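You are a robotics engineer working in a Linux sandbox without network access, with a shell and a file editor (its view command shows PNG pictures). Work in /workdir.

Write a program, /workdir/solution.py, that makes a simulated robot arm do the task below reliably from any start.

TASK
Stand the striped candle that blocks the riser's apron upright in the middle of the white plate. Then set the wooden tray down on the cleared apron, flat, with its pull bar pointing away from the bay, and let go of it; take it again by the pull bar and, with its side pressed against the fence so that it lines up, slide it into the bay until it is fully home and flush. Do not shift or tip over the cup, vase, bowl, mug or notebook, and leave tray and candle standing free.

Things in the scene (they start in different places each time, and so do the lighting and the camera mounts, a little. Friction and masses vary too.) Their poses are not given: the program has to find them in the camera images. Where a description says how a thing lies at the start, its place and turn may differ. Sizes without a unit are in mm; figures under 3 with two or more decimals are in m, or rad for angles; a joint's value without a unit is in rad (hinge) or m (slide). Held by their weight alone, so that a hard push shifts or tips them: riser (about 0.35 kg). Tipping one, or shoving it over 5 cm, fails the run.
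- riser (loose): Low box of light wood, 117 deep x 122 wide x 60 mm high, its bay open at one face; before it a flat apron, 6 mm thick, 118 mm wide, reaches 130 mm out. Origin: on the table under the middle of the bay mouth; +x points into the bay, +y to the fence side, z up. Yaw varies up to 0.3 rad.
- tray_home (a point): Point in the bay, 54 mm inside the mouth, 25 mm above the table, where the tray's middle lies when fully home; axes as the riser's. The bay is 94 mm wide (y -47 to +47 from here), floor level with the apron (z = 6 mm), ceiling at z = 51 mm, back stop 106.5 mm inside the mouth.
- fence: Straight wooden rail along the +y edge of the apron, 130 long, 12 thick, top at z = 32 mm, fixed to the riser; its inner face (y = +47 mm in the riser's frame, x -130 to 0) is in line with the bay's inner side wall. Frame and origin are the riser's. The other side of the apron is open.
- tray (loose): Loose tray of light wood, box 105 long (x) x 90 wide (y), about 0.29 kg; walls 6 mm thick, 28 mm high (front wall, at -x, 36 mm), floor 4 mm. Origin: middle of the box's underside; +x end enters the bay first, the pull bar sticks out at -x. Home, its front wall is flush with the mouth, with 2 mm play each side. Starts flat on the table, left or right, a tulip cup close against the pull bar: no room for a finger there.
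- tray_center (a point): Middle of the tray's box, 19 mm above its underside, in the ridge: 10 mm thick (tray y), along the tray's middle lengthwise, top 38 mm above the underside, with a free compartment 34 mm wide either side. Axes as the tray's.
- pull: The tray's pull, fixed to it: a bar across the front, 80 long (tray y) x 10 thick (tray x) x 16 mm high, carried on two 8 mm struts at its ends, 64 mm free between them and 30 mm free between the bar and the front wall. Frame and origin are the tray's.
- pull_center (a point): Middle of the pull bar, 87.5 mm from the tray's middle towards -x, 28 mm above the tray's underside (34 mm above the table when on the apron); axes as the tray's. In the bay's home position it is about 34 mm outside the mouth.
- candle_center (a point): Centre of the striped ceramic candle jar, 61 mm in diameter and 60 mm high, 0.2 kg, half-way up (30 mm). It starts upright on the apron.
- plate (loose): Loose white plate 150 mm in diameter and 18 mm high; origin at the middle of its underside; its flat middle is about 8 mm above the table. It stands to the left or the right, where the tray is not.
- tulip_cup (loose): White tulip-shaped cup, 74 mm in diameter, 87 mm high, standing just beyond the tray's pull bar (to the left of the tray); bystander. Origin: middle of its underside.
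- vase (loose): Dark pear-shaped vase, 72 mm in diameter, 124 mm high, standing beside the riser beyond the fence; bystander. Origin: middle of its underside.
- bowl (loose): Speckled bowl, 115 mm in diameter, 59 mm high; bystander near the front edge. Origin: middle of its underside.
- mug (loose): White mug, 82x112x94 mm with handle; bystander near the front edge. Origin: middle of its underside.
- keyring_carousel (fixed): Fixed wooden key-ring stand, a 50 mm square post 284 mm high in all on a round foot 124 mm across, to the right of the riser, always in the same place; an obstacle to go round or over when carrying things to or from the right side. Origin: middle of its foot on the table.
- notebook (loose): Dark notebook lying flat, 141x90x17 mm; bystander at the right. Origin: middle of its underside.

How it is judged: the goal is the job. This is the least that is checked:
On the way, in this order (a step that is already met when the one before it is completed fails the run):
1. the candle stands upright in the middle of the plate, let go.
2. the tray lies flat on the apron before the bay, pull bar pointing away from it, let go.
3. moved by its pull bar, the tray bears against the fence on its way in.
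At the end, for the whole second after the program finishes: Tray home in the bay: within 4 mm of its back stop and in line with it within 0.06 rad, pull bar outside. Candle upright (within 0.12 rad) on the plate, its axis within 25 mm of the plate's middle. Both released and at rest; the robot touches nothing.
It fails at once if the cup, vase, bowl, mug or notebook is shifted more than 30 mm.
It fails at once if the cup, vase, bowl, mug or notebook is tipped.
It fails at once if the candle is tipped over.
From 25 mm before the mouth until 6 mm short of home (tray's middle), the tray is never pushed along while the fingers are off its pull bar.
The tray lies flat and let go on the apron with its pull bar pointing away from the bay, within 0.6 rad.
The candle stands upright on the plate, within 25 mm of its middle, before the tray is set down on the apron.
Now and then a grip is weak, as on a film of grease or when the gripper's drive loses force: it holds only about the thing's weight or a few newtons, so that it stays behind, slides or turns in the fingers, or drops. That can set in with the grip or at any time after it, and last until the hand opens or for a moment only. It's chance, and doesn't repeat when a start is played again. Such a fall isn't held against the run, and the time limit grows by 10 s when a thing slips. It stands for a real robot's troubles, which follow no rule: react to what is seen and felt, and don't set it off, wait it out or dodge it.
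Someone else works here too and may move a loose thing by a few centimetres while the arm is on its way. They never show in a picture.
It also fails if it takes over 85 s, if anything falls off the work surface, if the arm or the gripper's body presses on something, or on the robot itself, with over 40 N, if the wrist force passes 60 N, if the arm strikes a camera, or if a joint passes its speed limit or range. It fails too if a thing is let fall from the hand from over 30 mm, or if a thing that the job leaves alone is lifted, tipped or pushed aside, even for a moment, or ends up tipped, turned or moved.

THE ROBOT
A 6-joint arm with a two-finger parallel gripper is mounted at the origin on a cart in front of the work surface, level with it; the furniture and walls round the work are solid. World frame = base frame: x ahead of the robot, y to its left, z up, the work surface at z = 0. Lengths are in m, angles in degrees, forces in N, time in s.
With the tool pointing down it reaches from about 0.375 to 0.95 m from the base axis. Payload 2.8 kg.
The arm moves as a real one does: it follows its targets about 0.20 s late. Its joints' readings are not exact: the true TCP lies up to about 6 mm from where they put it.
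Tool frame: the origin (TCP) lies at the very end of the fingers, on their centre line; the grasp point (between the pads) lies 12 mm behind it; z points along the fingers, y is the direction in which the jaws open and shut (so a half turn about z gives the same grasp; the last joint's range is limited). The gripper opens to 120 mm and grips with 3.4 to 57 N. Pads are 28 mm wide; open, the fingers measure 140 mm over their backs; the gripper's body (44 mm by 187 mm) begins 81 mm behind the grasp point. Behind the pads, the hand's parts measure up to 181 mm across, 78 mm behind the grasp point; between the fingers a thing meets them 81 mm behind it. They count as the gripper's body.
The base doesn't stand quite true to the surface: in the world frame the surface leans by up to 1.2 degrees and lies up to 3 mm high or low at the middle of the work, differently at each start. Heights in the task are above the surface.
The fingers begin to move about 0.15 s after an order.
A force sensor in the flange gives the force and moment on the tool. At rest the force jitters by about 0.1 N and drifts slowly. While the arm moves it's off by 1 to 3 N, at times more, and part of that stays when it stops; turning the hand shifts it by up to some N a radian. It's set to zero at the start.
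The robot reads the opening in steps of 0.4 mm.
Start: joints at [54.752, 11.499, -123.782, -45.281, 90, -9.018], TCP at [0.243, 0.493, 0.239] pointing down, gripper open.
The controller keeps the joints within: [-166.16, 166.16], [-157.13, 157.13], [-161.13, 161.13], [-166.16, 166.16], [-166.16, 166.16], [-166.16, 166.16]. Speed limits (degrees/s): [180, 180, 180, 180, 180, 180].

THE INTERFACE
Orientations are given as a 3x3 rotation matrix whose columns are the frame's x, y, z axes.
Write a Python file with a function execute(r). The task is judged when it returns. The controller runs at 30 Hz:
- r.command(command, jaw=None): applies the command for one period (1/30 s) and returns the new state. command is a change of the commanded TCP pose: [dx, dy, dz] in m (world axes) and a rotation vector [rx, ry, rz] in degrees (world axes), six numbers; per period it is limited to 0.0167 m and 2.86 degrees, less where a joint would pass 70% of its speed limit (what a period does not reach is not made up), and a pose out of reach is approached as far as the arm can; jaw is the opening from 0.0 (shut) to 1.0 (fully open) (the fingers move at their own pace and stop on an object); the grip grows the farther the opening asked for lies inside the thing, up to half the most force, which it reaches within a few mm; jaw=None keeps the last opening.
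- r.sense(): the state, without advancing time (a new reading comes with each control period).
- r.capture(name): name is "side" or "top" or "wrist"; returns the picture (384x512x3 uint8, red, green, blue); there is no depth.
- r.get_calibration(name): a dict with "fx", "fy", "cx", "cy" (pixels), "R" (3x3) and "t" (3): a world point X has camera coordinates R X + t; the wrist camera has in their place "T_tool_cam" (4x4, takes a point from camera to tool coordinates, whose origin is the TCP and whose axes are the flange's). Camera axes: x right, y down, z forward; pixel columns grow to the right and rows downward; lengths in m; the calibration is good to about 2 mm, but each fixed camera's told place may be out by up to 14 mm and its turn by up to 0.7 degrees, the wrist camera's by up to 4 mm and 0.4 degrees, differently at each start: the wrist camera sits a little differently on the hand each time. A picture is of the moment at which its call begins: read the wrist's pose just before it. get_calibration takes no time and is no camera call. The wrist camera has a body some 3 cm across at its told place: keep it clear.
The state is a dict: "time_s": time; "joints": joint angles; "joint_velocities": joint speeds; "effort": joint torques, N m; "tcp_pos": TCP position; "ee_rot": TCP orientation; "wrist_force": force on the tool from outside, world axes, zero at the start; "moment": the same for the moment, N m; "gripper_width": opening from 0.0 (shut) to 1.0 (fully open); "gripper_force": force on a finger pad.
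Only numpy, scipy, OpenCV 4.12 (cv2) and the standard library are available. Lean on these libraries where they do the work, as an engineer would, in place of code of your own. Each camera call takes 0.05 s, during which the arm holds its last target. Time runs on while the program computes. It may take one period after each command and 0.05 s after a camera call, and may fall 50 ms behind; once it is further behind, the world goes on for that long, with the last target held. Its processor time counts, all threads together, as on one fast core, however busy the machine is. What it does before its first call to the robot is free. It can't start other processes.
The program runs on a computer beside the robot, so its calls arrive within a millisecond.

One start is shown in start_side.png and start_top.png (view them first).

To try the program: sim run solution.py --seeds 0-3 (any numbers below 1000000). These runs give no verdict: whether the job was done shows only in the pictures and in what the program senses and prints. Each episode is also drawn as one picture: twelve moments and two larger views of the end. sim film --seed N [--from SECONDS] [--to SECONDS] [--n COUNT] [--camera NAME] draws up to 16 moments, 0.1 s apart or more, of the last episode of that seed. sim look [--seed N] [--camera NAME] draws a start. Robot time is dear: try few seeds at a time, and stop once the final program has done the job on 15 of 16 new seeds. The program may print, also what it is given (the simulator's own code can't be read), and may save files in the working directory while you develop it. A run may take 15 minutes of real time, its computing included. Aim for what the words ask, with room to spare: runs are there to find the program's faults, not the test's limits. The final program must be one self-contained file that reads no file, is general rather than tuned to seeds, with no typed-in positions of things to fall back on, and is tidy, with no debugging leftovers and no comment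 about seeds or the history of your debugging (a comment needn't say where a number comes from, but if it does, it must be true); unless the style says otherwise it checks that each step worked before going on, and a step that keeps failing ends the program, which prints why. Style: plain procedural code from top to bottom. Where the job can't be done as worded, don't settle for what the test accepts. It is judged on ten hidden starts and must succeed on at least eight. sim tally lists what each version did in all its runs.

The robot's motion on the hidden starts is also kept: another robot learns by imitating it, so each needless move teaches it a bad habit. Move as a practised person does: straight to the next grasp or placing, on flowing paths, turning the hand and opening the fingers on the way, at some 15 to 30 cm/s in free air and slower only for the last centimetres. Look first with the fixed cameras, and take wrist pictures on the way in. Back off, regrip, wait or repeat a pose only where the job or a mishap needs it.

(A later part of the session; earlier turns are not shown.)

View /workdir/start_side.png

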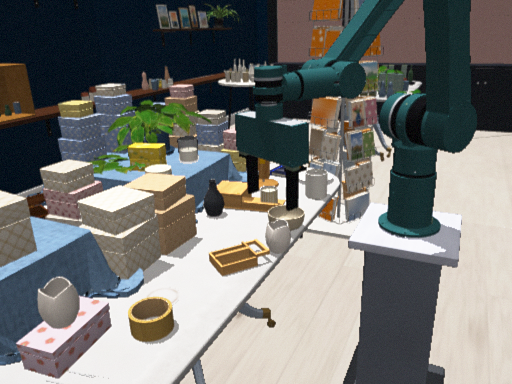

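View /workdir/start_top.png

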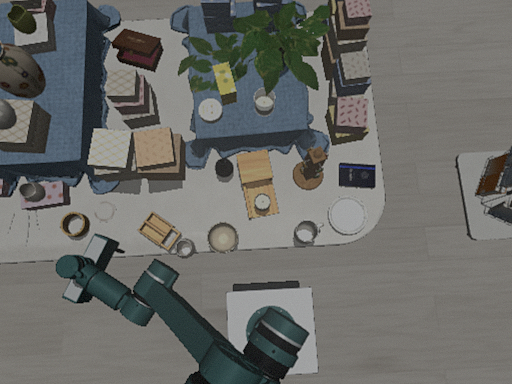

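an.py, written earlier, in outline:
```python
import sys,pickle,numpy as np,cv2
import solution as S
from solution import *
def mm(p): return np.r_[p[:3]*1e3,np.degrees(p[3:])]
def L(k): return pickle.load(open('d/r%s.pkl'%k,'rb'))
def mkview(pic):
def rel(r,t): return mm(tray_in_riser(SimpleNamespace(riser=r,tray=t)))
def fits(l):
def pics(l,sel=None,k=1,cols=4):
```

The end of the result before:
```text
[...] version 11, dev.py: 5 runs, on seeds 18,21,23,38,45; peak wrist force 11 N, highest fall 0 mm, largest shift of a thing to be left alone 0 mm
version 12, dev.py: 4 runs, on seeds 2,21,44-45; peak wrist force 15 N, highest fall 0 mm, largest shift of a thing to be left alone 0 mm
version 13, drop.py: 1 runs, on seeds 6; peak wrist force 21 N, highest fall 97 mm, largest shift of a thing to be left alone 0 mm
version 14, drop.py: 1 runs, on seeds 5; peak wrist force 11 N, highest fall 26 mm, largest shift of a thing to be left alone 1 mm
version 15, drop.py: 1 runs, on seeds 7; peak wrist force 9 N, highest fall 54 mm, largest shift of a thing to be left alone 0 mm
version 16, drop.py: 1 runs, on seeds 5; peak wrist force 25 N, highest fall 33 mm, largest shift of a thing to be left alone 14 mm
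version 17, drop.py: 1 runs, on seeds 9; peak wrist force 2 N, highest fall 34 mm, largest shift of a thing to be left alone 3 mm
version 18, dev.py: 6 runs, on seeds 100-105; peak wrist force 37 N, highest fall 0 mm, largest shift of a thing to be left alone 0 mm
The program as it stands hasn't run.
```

```bash
cd /workdir && export OPENBLAS_NUM_THREADS=1; python3 sm.py 35 36 37 38 39 40; python3 -c "
from an import *
l=L(40); print(' '.join('%s@%.1f'%(n,t) for t,n in l['ev'])); fits(l); pics(l,sel=[9,10,11,12,13,14],k=2,cols=2)"
```

View /workdir/a.png

```text
== log 35 T 26.3 grips 3 j6 90 j3 -159
  C [450.2  37.6  66. ] 1:1.00(-15,-9,-6) 2:1.00(-16,-11,-8)
  P [480. 320.  14.] 3:1.00(-32,3,-5) 4:1.00(-31,3,-6) 5:0.90(-31,4,-5)
  T [ 475. -335.    0.  291.] 6:0.32(-2,-3,-6,-0) 6:0.96(-18,-10,-10,-0) 7:0.93(-19,-10,-12,-0)
  R [522.   36.    0.   -4.6] 1:0.31(-6,1,11,3) 1:0.90(-16,-15,-10,-2) 2:1.00(-18,-13,-9,-2) 8:0.94(-19,-11,-12,-2) 9:0.99(-18,-13,-8,-2) 9:0.89(-37,-11,-8,-2) 10:0.78(-18,-10,-9,-2) 11:0.77(-19,-8,-4,-2) 11:0.32(-16,5,-10,-2) 12:0.78(-16,-8,-9,-2) 13:0.84(-14,-7,-10,-2) 14:0.70(-14,-6,-9,-1) 14:0.75(-14,-5,-9,-1) 15:0.90(-14,-7,-10,-2)
  candle-plate 1.00 [ 1.7  0.9 53.1]  tray 10:0.92(-61.3,-5.1,6.3,-0.0) 11:0.69(-59.7,-5.8,3.1,-0.4) 12:0.76(-4.8,2.2,6.5,-0.3) 13:0.63(51.0,2.5,7.1,-0.0) 14:0.67(52.1,0.1,6.3,-1.0) 15:0.67(52.8,1.8,7.9,0.2)
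  fence N [1.5 2.3 1.3 1.7 2.3 1.5 1.8 1.6] Fz [10.6  8.6  7.2  6.9  8.1  7.5  7.8  8.2]
== log 36 T 26.8 grips 3 j6 95 j3 -153
  C [480.2  88.4  66. ] 1:0.82(1,3,1) 2:1.00(0,1,-3)
  P [ 404. -366.   14.] 3:1.00(5,0,-1) 4:0.95(4,0,-2) 5:0.85(5,1,-2)
  T [468. 470.   0.  66.] 6:0.95(-4,2,-11,2) 7:0.99(-1,2,-8,2)
  R [538.   88.    0.    4.6] 1:0.93(-2,-1,-7,-2) 2:0.99(-5,1,-5,-1) 8:0.92(-3,-2,-6,-2) 9:0.98(-6,1,-5,-1) 9:0.97(-21,-0,-5,-1) 10:0.83(-3,2,-5,-2) 11:0.90(-2,2,-5,-2) 11:0.37(-3,14,-4,-2) 12:0.84(-2,2,-4,-1) 12:0.28(-3,17,-2,-1) 13:0.75(-1,4,-4,-0) 14:0.83(-1,3,-5,-1)
  candle-plate 1.00 [ 0.7 -1.3 52.8]  tray 10:0.93(-60.8,-8.1,6.0,0.2) 11:0.87(-59.6,-6.9,7.0,1.0) 12:0.78(-1.1,0.8,6.3,-1.4) 13:0.64(53.5,-1.6,6.2,-2.2) 14:0.86(53.2,-0.0,7.2,-1.5)
  fence N [-0.1  0.   0.   0.5  1.8  1.5  1.1  1. ] Fz [10.3  8.9  8.3  8.3 10.1  9.5  8.6  9.4]
== log 37 T 34.5 grips 5 j6 159 j3 -150
  C [494.   23.4  66. ] 1:0.32(0,-12,17) 2:0.94(-1,-28,-4)
  P [442. 380.  14.] 3:1.00(-6,-40,-6) 4:1.00(-5,-40,-5) 5:0.95(-5,-40,-5)
  T [ 404. -250.    0.  114.] 6:0.10(-2,-2,2,0) 6:0.00(6,-15,0,12) 7:0.19(-4,-3,-2,-2) 7:0.96(-4,-28,-6,-0)
  R [566.   52.    0.   13.8] 2:0.12(-9,-4,-3,-1) 2:0.99(-5,-30,-7,-2) 8:0.97(-3,-28,-5,-1) 9:0.99(-6,-30,-7,-2) 9:0.53(-39,-37,-7,-1) 10:0.67(-3,-27,-6,-2) 10:0.69(-2,-27,-6,-2) 11:0.74(-1,-26,-4,-2) 12:0.81(-1,-26,-6,-2) 12:0.60(-2,-25,-4,-2) 13:0.70(-2,-24,-5,-1) 13:0.73(-2,-24,-5,-1) 14:0.75(-1,-25,-5,-1) 15:0.72(-1,-25,-5,-1) 16:0.93(-2,-27,-7,-2) 17:0.93(-2,-27,-6,-2) 18:0.78(-1,-25,-5,-1) 19:0.78(1,-24,-5,-2) 20:0.79(0,-23,-5,-1) 21:0.89(-0,-23,-6,-2)
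  candle-plate 1.00 [ 1.4  0.8 52. ]  tray 10:0.96(-60.8,-6.3,6.1,0.1) 11:0.87(-58.5,-5.7,5.0,-0.0) 12:0.86(-4.6,1.8,5.7,-0.3) 13:0.74(50.5,-0.8,4.5,-1.2) 14:0.71(50.9,-0.3,4.6,-1.0) 15:0.71(51.0,0.0,4.5,-0.9) 16:0.79(51.0,-0.6,5.8,-1.0) 16:0.17(86.6,19.6,4.9,0.4) 17:0.80(51.9,1.7,8.0,0.2) 18:0.75(53.5,0.2,7.5,-1.0) 19:0.87(54.0,1.1,7.6,-0.6) 20:0.81(53.9,0.3,6.9,-0.6) 21:0.79(54.5,1.4,7.9,0.3)
  fence N [ 0.3 -0.3] Fz [2.9 2.8]
== log 38 T 27.1 grips 3 j6 127 j3 -158
  C [428.  -40.6  66. ] 1:0.29(7,13,0) 2:0.85(7,17,0)
  P [444. 396.  14.] 3:0.50(12,10,24) 4:1.00(8,28,-4) 5:0.88(8,28,-3)
  T [ 453. -415.    0.    2.] 6:0.35(1,4,-1,-1) 6:0.73(1,17,-2,-0) 7:0.98(2,22,-3,-0)
  R [502.  -20.    0.   13.8] 2:0.20(8,5,-1,2) 2:0.94(3,20,-6,2) 8:0.77(3,25,-6,1) 9:0.96(3,22,-7,2) 9:0.72(-24,15,-6,2) 10:0.61(2,23,-6,3) 10:0.64(2,23,-7,3) 11:0.75(5,21,-6,2) 11:0.32(2,35,-7,2) 12:0.86(5,22,-5,2) 13:0.72(4,24,-4,2) 13:0.66(4,25,-4,2) 14:0.87(4,23,-4,1)
  candle-plate 0.95 [ 0.6  1.3 52.8]  tray 10:0.90(-60.2,-3.9,7.3,-0.3) 11:0.82(-61.3,-3.2,8.8,0.8) 12:0.66(-1.9,2.1,6.9,-0.3) 13:0.70(54.2,-0.3,7.0,-1.1) 14:0.74(54.8,0.5,7.5,-0.1)
  fence N [0.9 1.5 1.7 1.7 1.7 1.6 2.1 1.4] Fz [9.5 8.1 8.5 9.1 9.7 9.9 8.9 8.8]
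== log 39 T 26.4 grips 3 j6 102 j3 -151
  C [496.  22.  66.] 1:0.54(-8,-13,26) 2:0.98(-10,-25,3)
  P [ 458. -328.   14.] 3:0.97(-11,-37,1) 4:1.00(10,-16,0) 5:0.93(11,-16,1)
  T [450. 418.   0. 122.] 6:0.30(8,-4,-4,1) 6:0.97(-18,-20,-3,0) 7:0.95(-19,-20,1,0)
  R [582.  32.   0.   0.] 2:0.05(0,5,1,-1) 2:1.00(-15,-25,-2,0) 8:0.71(-12,-26,-4,1) 9:1.00(-16,-25,-3,0) 9:0.72(-39,-25,-3,0) 10:0.79(-14,-19,-2,1) 11:0.78(-13,-18,-4,0) 11:0.30(-13,-4,-2,1) 12:0.81(-13,-18,-2,1) 13:0.81(-13,-17,-2,1) 14:0.91(-13,-18,-1,0)
  candle-plate 1.00 [ 1.1 -1.  53.7]  tray 10:0.93(-60.9,-6.0,7.1,-0.0) 11:0.87(-57.4,-4.1,9.8,0.3) 12:0.82(-1.5,1.4,5.8,-0.6) 13:0.83(55.1,-0.2,7.9,-0.9) 14:0.87(54.8,1.3,8.3,-0.3)
  fence N [1.7 2.  1.9 1.6 1.7 1.9 1.  0.4] Fz [12.2  9.5  8.9  8.   8.3  4.7 -2.7 -4.7]
== log 40 T 49.0 grips 3 j6 88 j3 -157
  C [464.9  27.2  66. ] 1:1.00(17,-8,1) 2:1.00(17,-9,-2)
  P [ 444. -306.   14.] 3:1.00(20,-18,-6) 4:1.00(20,-17,-5) 5:0.90(20,-16,-5)
  T [378. 465.   0. 111.] 6:0.14(6,-5,-0,2) 6:0.82(14,-10,3,2) 7:0.90(16,-8,3,2) 19:0.25(234,-478,-15,59) 19:0.29(225,-443,-12,52) 20:0.30(229,-473,-13,60) 20:0.00(213,-467,-12,56) 24:0.82(217,-468,-16,60) 24:0.00(226,-432,-15,60) 25:0.00(217,-468,-16,60) 25:0.03(272,-425,-17,62)
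  R [554.   28.    0.   -9.2] 1:0.49(1,-7,-2,1) 1:0.83(14,-9,-3,1) 2:0.97(13,-8,-4,1) 8:0.83(14,-12,-7,-0) 9:1.00(12,-8,-5,1) 9:0.62(-14,-4,-5,1) 10:0.75(13,-9,-6,0) 11:0.77(14,-9,-6,0) 11:0.29(16,4,-6,1) 12:0.85(14,-7,-6,0) 13:0.84(14,-6,-14,0) 14:0.86(18,-6,-5,0) 15:0.90(18,-6,-5,0) 16:0.90(18,-6,-5,0) 18:0.90(19,-6,-5,0) 23:0.97(23,-7,-3,1)
  candle-plate 1.00 [ 0.6 -2.5 51.4]  tray 10:0.82(-60.7,-5.6,7.2,0.0) 11:0.53(-61.2,-5.3,8.1,0.0) 12:0.39(-1.6,2.1,7.6,-0.1) 13:0.44(55.7,3.9,17.2,-0.2) 14:0.52(51.0,3.0,8.6,-0.4) 15:0.58(50.5,1.1,13.1,-0.3) 15:0.30(33.7,-54.1,5.7,19.9) 16:0.61(50.2,1.7,14.7,-0.4) 17:0.64(50.6,1.7,14.2,-0.1) 17:0.40(36.2,-60.5,16.7,7.2) 17:0.41(49.7,0.9,-1.4,0.3) 17:0.00(212.3,-46.4,11.3,91.7) 17:0.06(180.5,-23.8,8.3,179.7) 17:0.00(209.7,50.3,10.9,-100.4) 17:0.03(176.2,41.6,1.4,-167.2) 18:0.28(50.6,-0.1,17.0,-0.3) 18:0.20(81.2,-14.9,9.8,7.6) 18:0.53(49.7,1.6,2.3,1.2) 18:0.84(41.0,-26.9,-6.5,179.9) 18:0.00(48.6,-47.2,9.1,83.6) 18:0.28(-79.2,-71.5,-2.4,-87.2) 18:0.48(34.3,-14.8,1.9,166.9) 21:0.05(38.4,-26.8,-6.5,179.4) 21:0.00(27.5,-19.8,-6.8,176.0) 21:0.00(40.5,-26.7,8.9,-180.0) 21:0.10(-68.8,-197.2,3.8,-122.2) 21:0.15(-44.2,-176.1,2.7,-42.6) 21:0.14(-74.1,-184.2,6.9,-75.6) 21:0.16(-90.4,-165.7,7.7,146.6) 22:0.48(39.6,-20.6,-7.6,179.5) 22:0.80(25.5,-20.8,-8.8,-179.9) 22:0.71(34.0,-20.1,6.0,-179.5) 22:0.69(-56.5,-12.9,5.9,-179.6) 22:0.66(-72.6,-14.3,5.4,0.2) 22:0.52(-63.1,-5.6,6.5,-90.0) 22:0.15(-3.2,-137.0,9.2,-52.3) 23:0.45(39.9,-20.6,-7.7,179.7) 23:0.83(25.8,-20.8,-9.5,-179.9) 26:0.00(21.2,-20.6,-12.7,180.0) 26:0.35(64.3,30.5,-12.6,-179.2) 26:0.00(20.9,-20.5,8.4,180.0) 26:0.01(167.0,17.3,9.1,-179.9) 26:0.00(59.5,-14.7,9.0,-84.0) 26:0.14(-97.2,-173.7,-1.1,135.7) 26:0.02(-68.8,-167.9,7.6,-127.3) 27:0.35(16.6,-13.2,-11.1,178.1) 27:0.50(0.5,20.6,-12.4,-172.7) 27:0.56(15.1,-11.8,8.9,179.8) 27:0.15(50.3,-15.7,5.5,173.0) 27:0.32(-73.5,-47.3,-4.9,-90.2) 27:0.32(-73.6,-47.3,-5.0,-90.2) 27:0.65(-81.1,-11.6,-17.6,94.1)
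  fence N [ 0.6  1.9  2.   1.6  1.1  0.4 -0. ] Fz [ 9.8  9.8  9.7  9.2  8.3  3.8 -2.6]
pick_candle@0.0 reach_in@3.1 grip@3.9 place_candle@4.5 set_down@7.0 release@8.2 pick_tray@8.8 reach_in@12.7 grip@13.4 place_tray@14.0 set_down@16.9 release@18.2 pick_pull@18.4 reach_in@20.2 grip@20.8 slide_home@21.1 release@24.8 pick_pull@27.3 pick_tray@33.7 pick_tray@42.2 reach_in@43.6
1 2.0 pick_candl z172 C 1.00 [482.1  19.3  67.1] d [-0.8  1.1  1.1] 
1 2.0 pick_candl z172 R 0.49 [555.1  21.3  -1.7  -8.5   0.1   0. ] d [ 1.1 -6.7 -1.7  0.7] 
1 2.0 pick_candl z172 R 0.83 [567.8  19.   -3.2  -8.4   0.    0.1] d [-1.2  0.  -3.2  0.8] 
2 2.8 pick_candl z135 C 1.00 [482.3  18.1  64.4] d [-2.8 -1.2 -2.7] 
2 2.8 pick_candl z135 R 0.97 [566.7  20.4  -4.5  -8.6  -0.    0.8] d [-1.2  1.4 -1.2 -0.2] 
3 5.9 place_cand z172 C 0.93 [ 403.5 -164.4  196.5] d [ 0.4  0.6 -0. ] 
3 5.9 place_cand z172 P 1.00 [ 463.6 -323.6    7.9] d [-0.4 -7.6 -6.1] 
4 6.8 place_cand z135 C 0.97 [ 460.8 -320.1  158.8] d [-0.  -0.1 -0.6] 
4 6.8 place_cand z135 P 1.00 [ 463.8 -322.9    8.9] d [2.2 4.7 1. ] 
5 8.6 place_cand z 38 C 1.00 [ 464.3 -324.9   60.5] d [ 0.1 -1.3 -2.3] 
5 8.6 place_cand z 38 P 0.90 [ 463.8 -322.4    9.1] d [2.  4.5 0.2] 
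6 11.6 pick_tray z138 T 0.14 [383.6 459.6  -0.5 113.1   0.    0. ] d [ 5.6 -5.4 -0.5  2.1] 
6 11.6 pick_tray z138 T 0.82 [392.5 455.1   2.6 112.9   0.1  -0.1] d [-0.5 -0.9  2.6  1.9] 
7 12.5 pick_tray z116 T 0.90 [393.6 456.5   3.5 113.    0.1  -0. ] d [1.2 1.4 0.9 0.1] 
8 15.8 place_tray z151 T 0.92 [469.3 179.7 133.6  36.1   0.5   0.9] d [-1.4 -1.  -1.2  0.1] 
8 15.8 place_tray z151 R 0.83 [567.6  16.5  -6.6  -9.2  -0.4   1.2] d [ 0.9 -3.9 -2.1 -0.5] 
9 16.5 place_tray z137 T 0.96 [505.   26.8 119.3  -6.8   1.   -0.4] d [ 0.3 -0.1 -0.4  0.1] 
9 16.5 place_tray z137 R 1.00 [566.4  20.   -5.1  -8.5  -0.4   1.2] d [-1.2  3.5  1.6  0.6] 
9 16.5 place_tray z137 R 0.62 [540.4  23.8  -4.7  -8.5  -0.4   1.1] d [-0.2 -1.7  1.9  0.7] 
10 19.9 pick_pull z 79 R 0.75 [566.8  19.2  -6.3  -8.7  -0.3   1.3] d [ 0.5 -0.7 -1.2 -0.2] 
10 19.9 pick_pull z 79 T 0.82 [506.2  23.    2.2  -8.7  -0.3   1.1] d [ 0.8 -1.4 -2.2 -0.2] [-60.7  -5.6   7.2   0. ]
11 21.1 slide_home z 20 R 0.77 [567.9  19.2  -6.   -8.8  -0.3   1.3] d [ 1.   0.   0.3 -0. ] 
11 21.1 slide_home z 20 R 0.29 [569.9  31.5  -6.2  -8.5  -0.3   1.3] d [0.1 0.3 0.1 0.2] 
11 21.1 slide_home z 20 T 0.53 [506.8  23.3   3.4  -8.8  -0.3   1.1] d [ 0.6  0.3  1.2 -0. ] [-61.4 -17.6   8.2  -0.3]
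12 23.2 slide_home z 19 R 0.85 [568.5  21.   -5.6  -9.    0.2   1.2] d [ 0.6  1.8  0.4 -0.3] 
12 23.2 slide_home z 19 T 0.39 [567.4  23.3   2.   -9.1  -0.3   1.1] d [ 0.6  0.4  0.1 -0. ] [-1.6  2.1  7.6 -0.1]
13 24.5 slide_home z 20 R 0.84 [568.3  21.9 -13.8  -9.    1.    1.1] d [-0.2  1.  -8.2  0. ] 
13 24.5 slide_home z 20 T 0.44 [624.3  16.9   2.2  -9.1  -0.3   1.1] d [ 0.3  1.7 -0.4 -0.1] [55.7  4.  17.2 -0.2]
14 25.7  z 65 R 0.86 [572.5  21.8  -5.   -8.7   0.6   1. ] d [ 4.2 -0.1  8.7  0.3] 
14 25.7  z 65 T 0.52 [623.5  17.    2.6  -9.1  -0.3   1. ] d [-0.7  0.1  0.3  0. ] [51.   3.   8.6 -0.4]
15 26.9  z132 T 0.58 [622.8  15.2   7.1  -9.   -0.3   1. ] d [-0.8 -1.8  4.5  0.2] [50.5  1.1 13.1 -0.2]
15 26.9  z132 T 0.30 [597.7 -36.8  -0.4  11.2  -0.3   1. ] d [-1.8  3.2 -2.9  0.2] [ 33.7 -54.1   5.7  19.9]
15 26.9  z132 R 0.90 [572.2  21.7  -5.1  -8.7   0.6   0.9] d [-0.2 -0.2 -0.1 -0. ] 
16 27.6 pick_pull z131 R 0.90 [572.3  21.6  -5.2  -8.7   0.5   0.8] d [ 0.  -0.  -0.   0.1] 
16 27.6 pick_pull z131 T 0.61 [622.3  15.6   8.7  -9.1  -0.3   1. ] d [-0.5  0.5  1.6 -0.1] [50.2  1.7 14.7 -0.4]
17 29.1  z131 T 0.64 [622.7  15.6   8.2  -8.8  -0.3   1. ] d [ 0.4 -0.  -0.5  0.3] [50.6  1.7 14.2 -0.1]
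17 29.1  z131 T 0.40 [599.2 -43.8  10.6  -1.5  -0.3   1. ] d [ 3.9  0.6  1.8 -0.5] [ 36.2 -60.5  16.7   7.2]
17 29.1  z131 T 0.41 [621.5  15.   -7.3  -8.3   0.3  -2.1] d [ -0.8  -0.6 -10.1   0.7] [49.7  0.9 -1.4  0.3]
17 29.1  z131 T 0.00 [775.2 -56.4   2.5  83.   -0.   -0.1] d [-0.1  0.  -0.3  0. ] [212.3 -46.4  11.3  91.7]
17 29.1  z131 T 0.06 [747.2 -29.2   0.2 171.   -0.2  -0.6] d [-1.1  0.2 -2.6  0.1] [180.5 -23.8   8.3 179.7]
17 29.1  z131 T 0.00 [787.3  39.6   2.8 250.9   0.    0. ] d [0. 0. 0. 0.] [ 209.7   50.3   10.9 -100.4]
17 29.1  z131 T 0.03 [752.7  36.2  -6.2 184.1  -0.8  -2.4] d [-4.6 -0.4 -9.1  1.2] [ 176.2   41.6    1.4 -167.2]
18 31.9  z243 T 0.28 [622.5  13.7  11.1  -9.   -0.3   1.1] d [ 0.2 -1.9  2.3  0. ] [50.6 -0.1 17.  -0.3]
18 31.9  z243 T 0.20 [650.4  -5.5   3.3  -1.1  -0.3   1.1] d [-4.9 -0.1 -5.4 -0.1] [ 81.2 -14.9   9.8   7.6]
18 31.9  z243 T 0.53 [621.7  15.7  -3.6  -7.5  -0.2  -0.7] d [-0.6  0.1 -6.4  1.6] [49.7  1.6  2.3  1.2]
18 31.9  z243 T 0.84 [608.6 -11.1 -12.4 171.2   3.1   6.9] d [ -1.7  -2.7 -15.3   0.3] [ 41.  -26.9  -6.5 179.9]
18 31.9  z243 T 0.00 [613.3 -32.4   2.8  74.9   0.    0. ] d [0. 0. 0. 0.] [ 48.6 -47.2   9.1  83.6]
18 31.9  z243 T 0.28 [483.1 -37.1  -6.8 264.2  -1.1  -2. ] d [-1.2 -1.7 -9.6  1.2] [-79.2 -71.5  -2.4 -87.2]
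18 31.9  z243 T 0.48 [603.9   1.9  -3.9 158.3  -1.1   6.3] d [-3.4 -1.7 -6.7  7.3] [ 34.3 -14.7   1.9 166.9]
18 31.9  z243 R 0.90 [572.6  21.6  -5.1  -8.8   0.5   0.9] d [ 0.4 -0.   0.1 -0.1] 
19 34.5 pick_tray z198 T 0.25 [611.5 -12.7 -15.1 169.9   3.1   6.9] d [ 2.9 -1.7 -2.6 -1.3] 
19 34.5 pick_tray z198 T 0.29 [602.6  21.7 -12.3 163.5   3.1   6.9] d [-0.1 -0.2  0.2  0.3] 
20 35.4 pick_tray z102 T 0.30 [607.2  -8.1 -13.2 171.1   3.1   6.9] d [-1.4  3.  -0.8 -0.1] 
20 35.4 pick_tray z102 T 0.00 [590.6  -2.1 -12.4 167.2   3.1   6.9] d [0. 0. 0. 0.] 
21 36.8  z132 T 0.05 [606.4 -10.7 -12.4 170.5   3.1   6.9] d [-2.3  0.4  0.  -0.7] [ 38.4 -26.8  -6.5 179.4]
21 36.8  z132 T 0.00 [596.6  -2.1 -12.4 167.2   3.1   6.9] d [0. 0. 0. 0.] [ 27.5 -19.8  -6.8 176. ]
21 36.8  z132 T 0.00 [608.6 -11.1   2.9 171.2   0.    0. ] d [0. 0. 0. 0.] [  40.5  -26.7    8.9 -180. ]
21 36.8  z132 T 0.10 [ 474.5 -162.8   -1.2  229.    -1.6    2.1] d [ 0.9  1.3 -4.1 -6.3] [ -68.8 -197.2    3.8 -122.2]
21 36.8  z132 T 0.15 [ 502.  -145.6   -2.6  308.6    0.2    3.2] d [ 7.4 -2.6 -5.6  5.3] [ -44.2 -176.1    2.7  -42.6]
21 36.8  z132 T 0.14 [ 471.3 -149.1    2.   275.6    0.7    0.8] d [ 3.7 -3.  -0.9  0.3] [ -74.1 -184.2    6.9  -75.6]
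21 36.8  z132 T 0.16 [ 458.  -128.4    3.2  497.8    1.1   -1. ] d [-0.6 -0.3  0.3  2.6] [ -90.4 -165.7    7.7  146.6]
22 39.4  z242 T 0.48 [608.5  -4.7 -13.4 170.7   3.    6.9] d [-0.2  6.3 -1.  -0.5] [ 39.6 -20.6  -7.6 179.5]
22 39.4  z242 T 0.80 [594.5  -2.7 -14.4 171.3   3.    6.9] d [-2.1  5.3 -1.9  0.1] [  25.5  -20.8   -8.8 -179.9]
22 39.4  z242 T 0.71 [603.3  -3.5   0.3 171.7  -1.2  -2.1] d [-5.4  7.6 -2.7  0.5] [  34.1  -20.     6.  -179.5]
22 39.4  z242 T 0.69 [514.9  17.4   1.7 171.6  -1.5  -3.4] d [ 2.2 -1.5 -1.2  0.3] [ -56.5  -12.9    5.9 -179.6]
22 39.4  z242 T 0.66 [498.8  18.5   1.5 351.4  -3.5   1. ] d [ 1.1 -0.4 -1.4  0.1] [-72.6 -14.3   5.4   0.2]
22 39.4  z242 T 0.52 [509.5  25.7   2.5 261.2  -1.2  -1.1] d [-0.1  0.8 -0.4  1.9] [-63.1  -5.6   6.5 -90. ]
22 39.4  z242 T 0.15 [ 548.7 -113.3    3.4  298.9    1.3    2.3] d [ 3.   2.7  0.5 -0.3] [  -3.1 -137.     9.2  -52.3]
23 41.7  z244 T 0.45 [608.7  -4.8 -13.5 170.9   3.    6.9] d [ 0.1  6.2 -1.1 -0.4] [ 39.9 -20.6  -7.7 179.7]
23 41.7  z244 T 0.83 [594.7  -2.8 -15.1 171.3   3.    6.9] d [-1.9  5.2 -2.7  0.1] [  25.8  -20.8   -9.5 -179.9]
23 41.7  z244 R 0.97 [577.   20.5  -3.3  -8.5   0.4   0.8] d [ 4.4 -1.1  1.7  0.3] 
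24 42.4 pick_tray z244 T 0.82 [594.7  -2.9 -16.5 171.5   3.    6.9] d [ 0.  -0.1 -1.4  0.2] 
24 42.4 pick_tray z244 T 0.00 [603.7  33.2 -15.1 171.3   3.    6.9] d [0. 0. 0. 0.] 
25 43.4 pick_tray z 98 T 0.00 [594.7  -2.9 -16.5 171.5   3.    6.9] d [0. 0. 0. 0.] 
25 43.4 pick_tray z 98 T 0.03 [649.8  40.4 -16.9 172.6   3.    6.9] d [-4.9  1.3 -0.4  1.1] 
26 44.7  z132 T 0.00 [594.7  -2.9 -16.5 171.5   3.    6.9] d [0. 0. 0. 0.] [ 21.2 -20.6 -12.7 180. ]
26 44.7  z132 T 0.35 [644.9  41.3 -16.8 172.3   3.1   6.8] d [-3.8 -0.8 -0.3  0.8] [  64.3   30.5  -12.6 -179.2]
26 44.7  z132 T 0.00 [594.7  -2.9   4.7 171.5   0.    0. ] d [0. 0. 0. 0.] [ 20.9 -20.5   8.4 180. ]
26 44.7  z132 T 0.01 [744.9  12.9   3.3 171.5  -0.9   0. ] d [ 0.1  0.8 -1.4  0.1] [ 167.    17.3    9.1 -179.9]
26 44.7  z132 T 0.00 [633.7  -2.9   4.7 267.5   0.    0. ] d [0. 0. 0. 0.] [ 59.5 -14.7   9.  -84. ]
26 44.7  z132 T 0.14 [ 455.2 -136.9   -3.8  487.2    2.4   -0.6] d [ 1.5  1.  -8.5 -0.3] [ -97.1 -173.7   -1.1  135.7]
26 44.7  z132 T 0.02 [ 484.2 -135.4    4.5  224.2    0.    -0.1] d [ 0.5 -0.5 -0.2  0.7] [ -68.8 -167.9    7.6 -127.3]
27 47.3  z244 T 0.35 [591.3   5.1 -14.7 169.5   3.    6.9] d [-3.4  8.   1.8 -1.9] [ 16.6 -13.2 -11.1 178.1]
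27 47.3  z244 T 0.50 [580.3  40.9 -15.6 178.8   3.    6.9] d [-2.4 -1.2  0.8 -0.7] [   0.4   20.6  -12.4 -172.7]
27 47.3  z244 T 0.56 [590.3   6.5   5.3 171.3  -1.7  -1.1] d [-4.4  9.4  0.6 -0.2] [ 15.1 -11.8   8.9 179.8]
27 47.3  z244 T 0.15 [624.5  -2.5   1.3 164.5  -0.7   0.7] d [ 2.8  6.4 -3.4  1. ] [ 50.3 -15.7   5.5 173. ]
27 47.3  z244 T 0.32 [497.2 -15.3  -7.3 261.3  -1.   -8. ] d [  1.5   5.6 -12.    1.8] [-73.5 -47.3  -4.9 -90.2]
27 47.3  z244 T 0.32 [497.1 -15.4  -7.4 261.3  -1.1  -8.1] d [  1.4   5.5 -12.1   1.7] [-73.6 -47.3  -5.  -90.2]
27 47.3  z244 T 0.65 [494.9  21.1 -19.8 445.6  -3.9  -5.1] d [  8.1  -3.  -24.5  -5.9] [-81.1 -11.6 -17.6  94.1]
```

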